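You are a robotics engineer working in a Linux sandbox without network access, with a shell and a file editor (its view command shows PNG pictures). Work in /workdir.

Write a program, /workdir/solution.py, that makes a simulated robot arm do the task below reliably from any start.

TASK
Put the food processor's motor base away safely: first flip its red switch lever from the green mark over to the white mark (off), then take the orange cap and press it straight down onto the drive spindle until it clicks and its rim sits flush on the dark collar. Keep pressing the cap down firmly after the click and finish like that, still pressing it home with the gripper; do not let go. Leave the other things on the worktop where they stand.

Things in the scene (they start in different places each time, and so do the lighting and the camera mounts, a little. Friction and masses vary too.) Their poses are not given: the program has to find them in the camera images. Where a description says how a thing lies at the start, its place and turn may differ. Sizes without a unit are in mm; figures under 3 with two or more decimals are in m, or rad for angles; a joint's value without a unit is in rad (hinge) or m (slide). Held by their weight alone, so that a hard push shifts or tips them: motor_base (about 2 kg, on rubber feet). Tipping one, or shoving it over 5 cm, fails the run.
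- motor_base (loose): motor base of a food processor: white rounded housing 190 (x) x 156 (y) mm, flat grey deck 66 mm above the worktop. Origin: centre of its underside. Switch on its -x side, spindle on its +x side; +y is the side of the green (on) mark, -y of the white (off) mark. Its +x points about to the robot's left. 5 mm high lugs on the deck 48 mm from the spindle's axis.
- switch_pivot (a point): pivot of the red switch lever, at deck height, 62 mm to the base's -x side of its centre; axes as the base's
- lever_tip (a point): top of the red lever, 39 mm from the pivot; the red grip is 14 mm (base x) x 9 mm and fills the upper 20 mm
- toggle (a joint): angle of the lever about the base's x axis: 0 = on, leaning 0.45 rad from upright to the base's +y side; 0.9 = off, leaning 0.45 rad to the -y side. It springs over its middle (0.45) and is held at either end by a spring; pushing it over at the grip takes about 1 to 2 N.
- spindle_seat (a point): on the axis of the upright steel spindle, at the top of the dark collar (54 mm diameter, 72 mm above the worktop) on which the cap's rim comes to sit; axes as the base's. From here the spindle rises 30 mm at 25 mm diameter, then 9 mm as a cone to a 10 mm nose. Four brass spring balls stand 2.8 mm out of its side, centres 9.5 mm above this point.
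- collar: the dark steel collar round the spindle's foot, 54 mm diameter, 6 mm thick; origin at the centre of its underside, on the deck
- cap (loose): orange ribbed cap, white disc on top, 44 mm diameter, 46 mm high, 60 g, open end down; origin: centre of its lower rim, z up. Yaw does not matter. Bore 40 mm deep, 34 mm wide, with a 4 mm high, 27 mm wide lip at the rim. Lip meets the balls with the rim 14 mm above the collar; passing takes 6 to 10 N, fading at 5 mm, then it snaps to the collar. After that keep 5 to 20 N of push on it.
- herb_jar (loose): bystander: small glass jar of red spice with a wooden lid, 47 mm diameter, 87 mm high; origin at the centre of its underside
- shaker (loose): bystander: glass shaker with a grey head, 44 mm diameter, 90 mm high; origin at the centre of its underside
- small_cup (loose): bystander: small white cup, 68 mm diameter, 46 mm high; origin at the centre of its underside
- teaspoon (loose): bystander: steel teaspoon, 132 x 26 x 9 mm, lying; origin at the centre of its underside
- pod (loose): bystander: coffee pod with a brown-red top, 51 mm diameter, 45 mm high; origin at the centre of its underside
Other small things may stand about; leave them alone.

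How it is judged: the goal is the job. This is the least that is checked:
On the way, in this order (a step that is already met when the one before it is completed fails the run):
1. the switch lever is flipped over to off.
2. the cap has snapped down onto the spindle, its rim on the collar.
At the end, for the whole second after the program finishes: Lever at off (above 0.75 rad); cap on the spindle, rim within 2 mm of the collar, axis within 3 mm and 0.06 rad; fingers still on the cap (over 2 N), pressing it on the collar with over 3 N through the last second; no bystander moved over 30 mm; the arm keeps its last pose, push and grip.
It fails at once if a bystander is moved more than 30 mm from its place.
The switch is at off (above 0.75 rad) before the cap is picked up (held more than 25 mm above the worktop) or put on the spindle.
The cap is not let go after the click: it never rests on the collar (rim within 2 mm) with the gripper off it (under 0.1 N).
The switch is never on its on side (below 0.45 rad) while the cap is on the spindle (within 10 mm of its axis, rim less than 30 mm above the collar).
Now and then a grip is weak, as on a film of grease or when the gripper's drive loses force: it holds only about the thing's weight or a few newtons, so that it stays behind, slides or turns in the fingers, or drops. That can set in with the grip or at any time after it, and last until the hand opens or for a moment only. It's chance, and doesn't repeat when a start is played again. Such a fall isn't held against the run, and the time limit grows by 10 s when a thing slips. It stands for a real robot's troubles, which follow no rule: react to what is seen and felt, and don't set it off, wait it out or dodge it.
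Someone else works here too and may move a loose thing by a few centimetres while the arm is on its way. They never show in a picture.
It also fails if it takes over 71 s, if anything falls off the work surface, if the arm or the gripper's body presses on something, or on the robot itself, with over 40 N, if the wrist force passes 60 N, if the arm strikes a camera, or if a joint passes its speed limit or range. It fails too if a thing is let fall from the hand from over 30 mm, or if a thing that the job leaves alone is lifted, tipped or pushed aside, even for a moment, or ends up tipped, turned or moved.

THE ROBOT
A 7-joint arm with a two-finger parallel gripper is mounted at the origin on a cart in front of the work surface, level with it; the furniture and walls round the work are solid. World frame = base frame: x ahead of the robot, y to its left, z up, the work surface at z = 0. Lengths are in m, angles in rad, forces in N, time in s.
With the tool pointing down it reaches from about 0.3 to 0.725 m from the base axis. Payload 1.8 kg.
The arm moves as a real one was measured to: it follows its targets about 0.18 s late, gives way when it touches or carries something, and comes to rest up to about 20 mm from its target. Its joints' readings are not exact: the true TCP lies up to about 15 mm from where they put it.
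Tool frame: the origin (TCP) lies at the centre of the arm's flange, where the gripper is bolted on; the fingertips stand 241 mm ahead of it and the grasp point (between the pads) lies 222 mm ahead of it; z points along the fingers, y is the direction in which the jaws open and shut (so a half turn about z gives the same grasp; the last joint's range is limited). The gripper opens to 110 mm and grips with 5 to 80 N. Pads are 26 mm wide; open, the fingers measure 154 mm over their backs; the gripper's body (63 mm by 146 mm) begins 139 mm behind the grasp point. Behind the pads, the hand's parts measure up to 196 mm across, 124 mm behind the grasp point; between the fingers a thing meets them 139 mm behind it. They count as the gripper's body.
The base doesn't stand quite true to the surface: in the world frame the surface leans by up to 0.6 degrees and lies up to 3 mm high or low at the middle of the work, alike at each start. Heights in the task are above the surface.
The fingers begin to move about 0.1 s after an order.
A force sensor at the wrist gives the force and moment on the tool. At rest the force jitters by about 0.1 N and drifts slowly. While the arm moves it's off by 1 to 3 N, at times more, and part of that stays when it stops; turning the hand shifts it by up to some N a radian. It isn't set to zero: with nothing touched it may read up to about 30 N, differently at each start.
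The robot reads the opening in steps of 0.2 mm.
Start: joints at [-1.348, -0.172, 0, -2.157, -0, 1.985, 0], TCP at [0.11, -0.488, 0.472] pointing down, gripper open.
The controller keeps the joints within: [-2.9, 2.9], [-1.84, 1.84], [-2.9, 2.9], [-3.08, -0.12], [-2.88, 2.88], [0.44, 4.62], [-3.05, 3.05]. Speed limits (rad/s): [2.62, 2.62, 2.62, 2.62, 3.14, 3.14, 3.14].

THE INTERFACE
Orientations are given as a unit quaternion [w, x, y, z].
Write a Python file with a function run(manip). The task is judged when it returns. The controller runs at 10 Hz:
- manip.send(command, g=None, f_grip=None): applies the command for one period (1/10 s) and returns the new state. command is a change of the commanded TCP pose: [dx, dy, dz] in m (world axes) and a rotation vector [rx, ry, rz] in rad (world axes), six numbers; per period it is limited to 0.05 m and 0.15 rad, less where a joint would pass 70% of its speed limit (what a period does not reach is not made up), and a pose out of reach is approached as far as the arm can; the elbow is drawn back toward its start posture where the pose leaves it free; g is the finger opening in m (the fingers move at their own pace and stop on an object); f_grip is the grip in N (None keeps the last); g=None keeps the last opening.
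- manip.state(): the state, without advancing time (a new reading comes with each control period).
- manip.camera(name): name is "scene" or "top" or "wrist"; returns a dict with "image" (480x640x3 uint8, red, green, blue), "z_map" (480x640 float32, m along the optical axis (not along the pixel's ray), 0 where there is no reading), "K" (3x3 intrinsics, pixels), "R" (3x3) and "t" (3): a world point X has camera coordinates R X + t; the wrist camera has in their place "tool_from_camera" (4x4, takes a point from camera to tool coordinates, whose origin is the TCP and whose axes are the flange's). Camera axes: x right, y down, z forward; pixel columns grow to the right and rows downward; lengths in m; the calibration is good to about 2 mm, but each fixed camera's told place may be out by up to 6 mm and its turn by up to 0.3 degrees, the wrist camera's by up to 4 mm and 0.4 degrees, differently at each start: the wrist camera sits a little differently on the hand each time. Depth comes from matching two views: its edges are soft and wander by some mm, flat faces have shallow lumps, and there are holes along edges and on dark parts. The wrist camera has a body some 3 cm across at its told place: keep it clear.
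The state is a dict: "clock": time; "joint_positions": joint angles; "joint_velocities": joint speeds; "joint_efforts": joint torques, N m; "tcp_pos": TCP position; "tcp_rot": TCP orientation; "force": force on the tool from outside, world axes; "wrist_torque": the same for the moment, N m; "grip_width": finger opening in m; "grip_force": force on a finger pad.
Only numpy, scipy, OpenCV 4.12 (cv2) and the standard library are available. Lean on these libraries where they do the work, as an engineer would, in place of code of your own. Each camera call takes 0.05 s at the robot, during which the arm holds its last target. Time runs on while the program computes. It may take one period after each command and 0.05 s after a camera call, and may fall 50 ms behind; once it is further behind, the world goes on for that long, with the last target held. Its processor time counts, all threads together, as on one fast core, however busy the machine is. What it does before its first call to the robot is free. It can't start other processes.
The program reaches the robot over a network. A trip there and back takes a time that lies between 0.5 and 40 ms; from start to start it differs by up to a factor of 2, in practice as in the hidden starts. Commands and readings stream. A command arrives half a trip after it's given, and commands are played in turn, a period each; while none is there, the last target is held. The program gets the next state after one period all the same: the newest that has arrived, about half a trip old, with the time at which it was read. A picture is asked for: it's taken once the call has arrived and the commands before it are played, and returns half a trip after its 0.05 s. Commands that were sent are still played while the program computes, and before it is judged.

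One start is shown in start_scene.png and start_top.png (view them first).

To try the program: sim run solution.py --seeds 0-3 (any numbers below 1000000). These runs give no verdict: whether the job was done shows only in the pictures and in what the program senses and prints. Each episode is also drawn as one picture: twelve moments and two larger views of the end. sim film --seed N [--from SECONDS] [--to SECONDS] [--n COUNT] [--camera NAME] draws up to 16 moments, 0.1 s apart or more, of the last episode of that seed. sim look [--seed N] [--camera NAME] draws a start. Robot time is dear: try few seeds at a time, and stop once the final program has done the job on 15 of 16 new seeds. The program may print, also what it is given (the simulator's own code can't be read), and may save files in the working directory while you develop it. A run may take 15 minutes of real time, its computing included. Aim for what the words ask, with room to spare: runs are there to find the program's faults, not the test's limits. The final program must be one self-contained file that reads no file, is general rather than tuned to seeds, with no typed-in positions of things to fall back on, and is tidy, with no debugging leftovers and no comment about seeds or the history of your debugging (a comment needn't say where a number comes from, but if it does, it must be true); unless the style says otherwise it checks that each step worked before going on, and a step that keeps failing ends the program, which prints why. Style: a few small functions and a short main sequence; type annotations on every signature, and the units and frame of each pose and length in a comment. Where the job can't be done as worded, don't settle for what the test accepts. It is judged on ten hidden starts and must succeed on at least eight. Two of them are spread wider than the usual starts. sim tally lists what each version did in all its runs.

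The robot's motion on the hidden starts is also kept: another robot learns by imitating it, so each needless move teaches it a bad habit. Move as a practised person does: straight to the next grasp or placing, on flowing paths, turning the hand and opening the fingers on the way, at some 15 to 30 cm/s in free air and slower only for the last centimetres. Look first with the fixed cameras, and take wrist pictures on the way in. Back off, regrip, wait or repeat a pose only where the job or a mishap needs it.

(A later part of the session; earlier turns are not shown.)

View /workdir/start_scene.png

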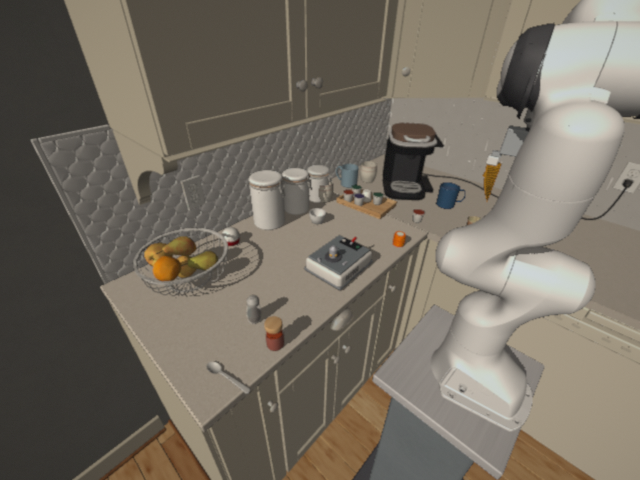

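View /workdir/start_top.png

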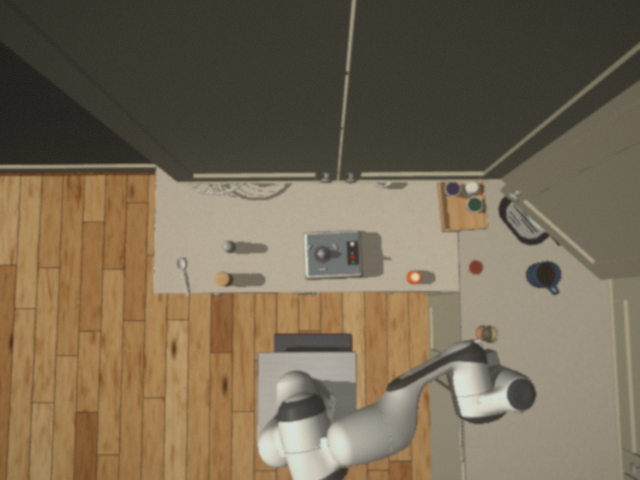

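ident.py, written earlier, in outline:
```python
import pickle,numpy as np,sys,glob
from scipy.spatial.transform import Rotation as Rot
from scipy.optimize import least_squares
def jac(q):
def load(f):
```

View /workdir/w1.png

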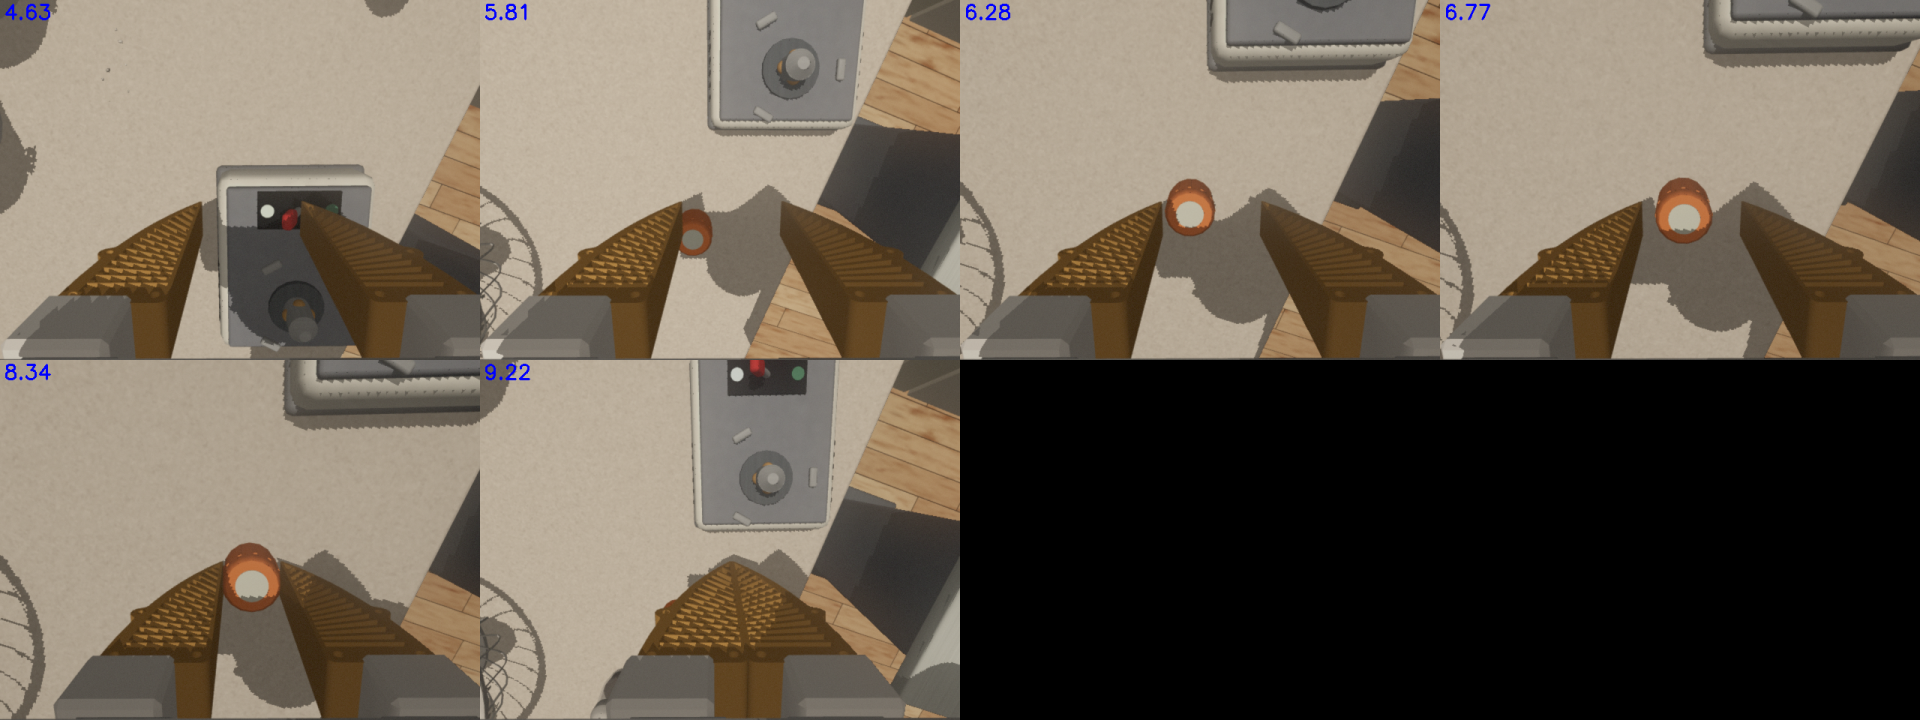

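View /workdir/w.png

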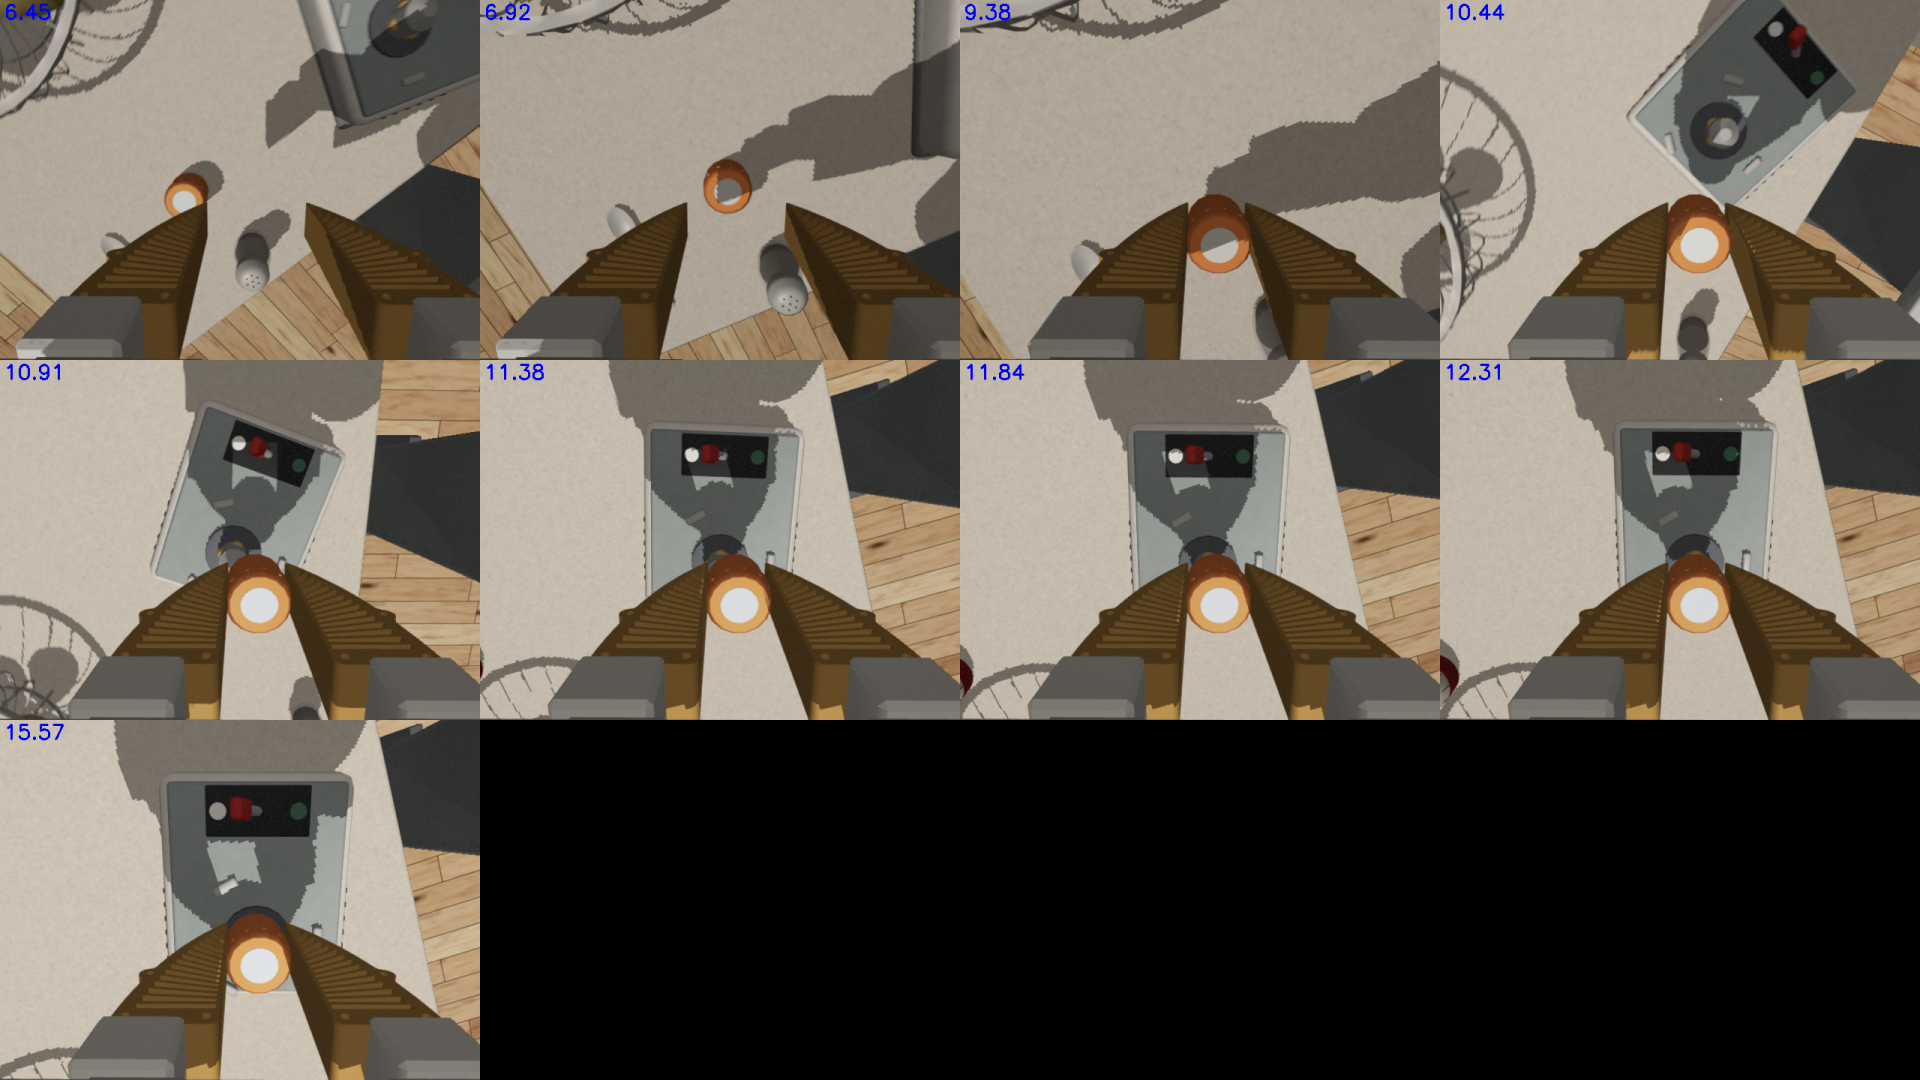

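```bash
cd /workdir; cat > model.py <<'E'
import numpy as np,pickle,sys
from ident import load
from scipy.spatial.transform import Rotation as Rot
from scipy.optimize import least_squares
np.set_printoptions(precision=3,suppress=True,linewidth=200)
DH=[(0,.333,0),(0,0,-1),(0,.316,1),(.0825,0,1),(-.0825,.384,-1),(0,0,1),(.088,0,1)]
MASS=[4.97,.65,3.23,3.59,1.23,1.67,.74+1.2]
COM=[(0.004,.002,-.048),(-.003,-.029,.003),(.0275,.039,-.0665),(-.053,.104,.027),(-.012,.041,-.038),(.06,-.014,-.01),(0.004,0,.13)]
IN=[.01,.02,.03,.025,.025,.004,.008]
Q0=np.array([-1.348,-0.172,0,-2.157,0,1.985,0])
def kin(q,mass=False):
    R=np.eye(3);p=np.zeros(3);zs=[];ps=[];M=np.zeros((7,7))
    for i,((a,d,al),th) in enumerate(zip(DH,q)):
        c,s=np.cos(th),np.sin(th);ca,sa=(1,0) if al==0 else (0,al)
        p=p+R[:,0]*a;R=R@np.array([[c,-s,0],[s*ca,c*ca,-sa],[s*sa,c*sa,ca]]);p=p+R[:,2]*d;zs.append(R[:,2]);ps.append(p)
        if mass:
            Jv=np.cross(zs,p+R@COM[i]-np.array(ps));Jw=np.array(zs);M[:i+1,:i+1]+=MASS[i]*Jv@Jv.T+IN[i]*Jw@Jw.T
    p=p+R[:,2]*.107;zs=np.array(zs);return np.vstack([np.cross(zs,p-np.array(ps)).T,zs.T]),p,R,M
def ik(q,p,R,null=.1):
    for it in range(4):
        J,pp,RR,_=kin(q);Ji=np.linalg.pinv(J);q=q+Ji@np.r_[p-pp,Rot.from_matrix(R@RR.T).as_rotvec()]
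        if it==0:q=q+null*(np.eye(7)-Ji@J)@(Q0-q)
    return q
KQ=np.array([40,30,50,25,35,25,10.]);DQ=np.array([4,6,5,5,3,2,1.])
H=1/60
def advance(P,q,v,qf,qc,J,M,bias=0):
    # batched over the first axis
    kq=np.exp(P[:,7:14])*KQ;dq=np.exp(P[:,14:21])*DQ;fc=np.exp(P[:,:7]);e=np.exp(P[:,21:])
    Kx=np.repeat(e[:,0:2]*[400,15],3,1);Dx=np.repeat(e[:,2:4]*[37,2],3,1);I=np.eye(7)
    K=kq[:,:,None]*I+np.einsum('ki,bk,kj->bij',J,Kx,J);D=dq[:,:,None]*I+np.einsum('ki,bk,kj->bij',J,Dx,J)
    Mb=M+(e[:,4]*.15)[:,None,None]*I
    qf=qf+(qc-qf)*(1-np.exp(-H/(.03*e[:,5:6])))
    rhs=np.einsum('bij,bj->bi',Mb,v)+H*(np.einsum('bij,bj->bi',K,qf-q)+bias);A=Mb+H*D+H*H*K*.5
    w=np.linalg.solve(A,rhs[...,None])[...,0];w=np.where(abs(v)>.004,v,w*.5)
    for _ in range(4): w=np.linalg.solve(A+(H*fc/np.maximum(abs(w),.002*e[:,6:7]))[:,:,None]*I,rhs[...,None])[...,0]
    return q+H*(w+v)/2,w,qf
def prep(f,tmax):
    D=[d for d in load(f) if d[2]['clock']<tmax];t=np.array([d[2]['clock'] for d in D]);Q=np.array([d[2]['joint_positions'] for d in D])
    qc=[];q=Q[0]
    for p,R,s in D: q=ik(q,p,R.as_matrix());qc.append(q)
    qc=np.array(qc);ts=np.arange(t[0]-.1,t[-1]+H,H)
    kt=np.c_[t-.1+.02,t+.02-1e-6].ravel();kv=np.stack([np.r_[Q[:1],qc[:-1]],qc],1).reshape(-1,7)
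    QC=np.array([np.interp(ts+H/2,kt,kv[:,j]) for j in range(7)]).T;Qm=np.array([np.interp(ts,t,Q[:,j]) for j in range(7)]).T
    JM=[kin(q,True) for q in Qm];return t,Q,ts,QC,JM,np.array([kin(q)[0] for q in Q])
G=np.eye(6);G[0,4]=-.222;G[1,3]=.222;G[3:]*=.1
def resid(P,data):
    out=[]
    for t,Q,ts,QC,JM,Js in data:
        q=np.tile(Q[0],(len(P),1));v=q*0;qf=q.copy();tr=[]
        for qc,(J,_,_,M) in zip(QC,JM): tr.append(q);q,v,qf=advance(P,q,v,qf,qc,J,M)
        tr=np.array(tr);x=(t-ts[0])/H;i=np.minimum(x.astype(int),len(ts)-2);u=(x-i)[:,None,None];e=tr[i]*(1-u)+tr[i+1]*u-Q[:,None]
        r=np.einsum('ak,tkj,tbj->bta',G,Js,e);out.append(r-r.mean(1,keepdims=True))
    return np.concatenate(out,1)*1e3
if __name__=='__main__':
    data=[prep(a.split(':')[0],float(a.split(':')[1])) for a in sys.argv[1:]]
    x0=np.r_[np.log([.8,1,.8,.8,.4,.5,.25]),np.zeros(21)]
    F=lambda P:np.c_[resid(P,data).reshape(len(P),-1),(P-x0)*4]
    def jac(x):
        r=F(np.vstack([x+np.eye(28)*.03,x-np.eye(28)*.03]));return ((r[:28]-r[28:])/.06).T
    print(resid(x0[None],data)[0].std(0))
    r=least_squares(lambda x:F(x[None])[0],x0,jac,max_nfev=15)
    for d in data:print(resid(r.x[None],[d])[0].std(0))
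    e=np.exp(r.x);print('fc',e[:7],'kq',e[7:14]*KQ,'dq',e[14:21]*DQ,e[21:]*[400,15,37,2,.15,.03,.002]);np.save('P.npy',r.x)
E
time OMP_NUM_THREADS=1 python3 model.py logs/p1.pkl:99 logs/f367cdaa.pkl:99 logs/2d7380ac.pkl:12.4
```

```text
[ 5.218  7.037 11.663  2.278  1.709  2.022]
[2.184 1.521 4.332 1.382 1.238 1.216]
[2.995 2.54  6.024 1.252 1.499 0.852]
[ 6.073  4.316 10.2    2.23   2.904  1.304]
fc [0.21  3.132 2.3   1.334 0.544 8.738 0.248] kq [  9.105 217.063  23.914  20.202  13.523 128.173  34.977] dq [ 1.285 50.812  5.961  0.508  4.857 11.595  6.598] [291.964 107.325  42.918  24.001   0.817   0.011   0.   ]

real	0m23.589s
user	0m23.416s
sys	0m0.144s
```

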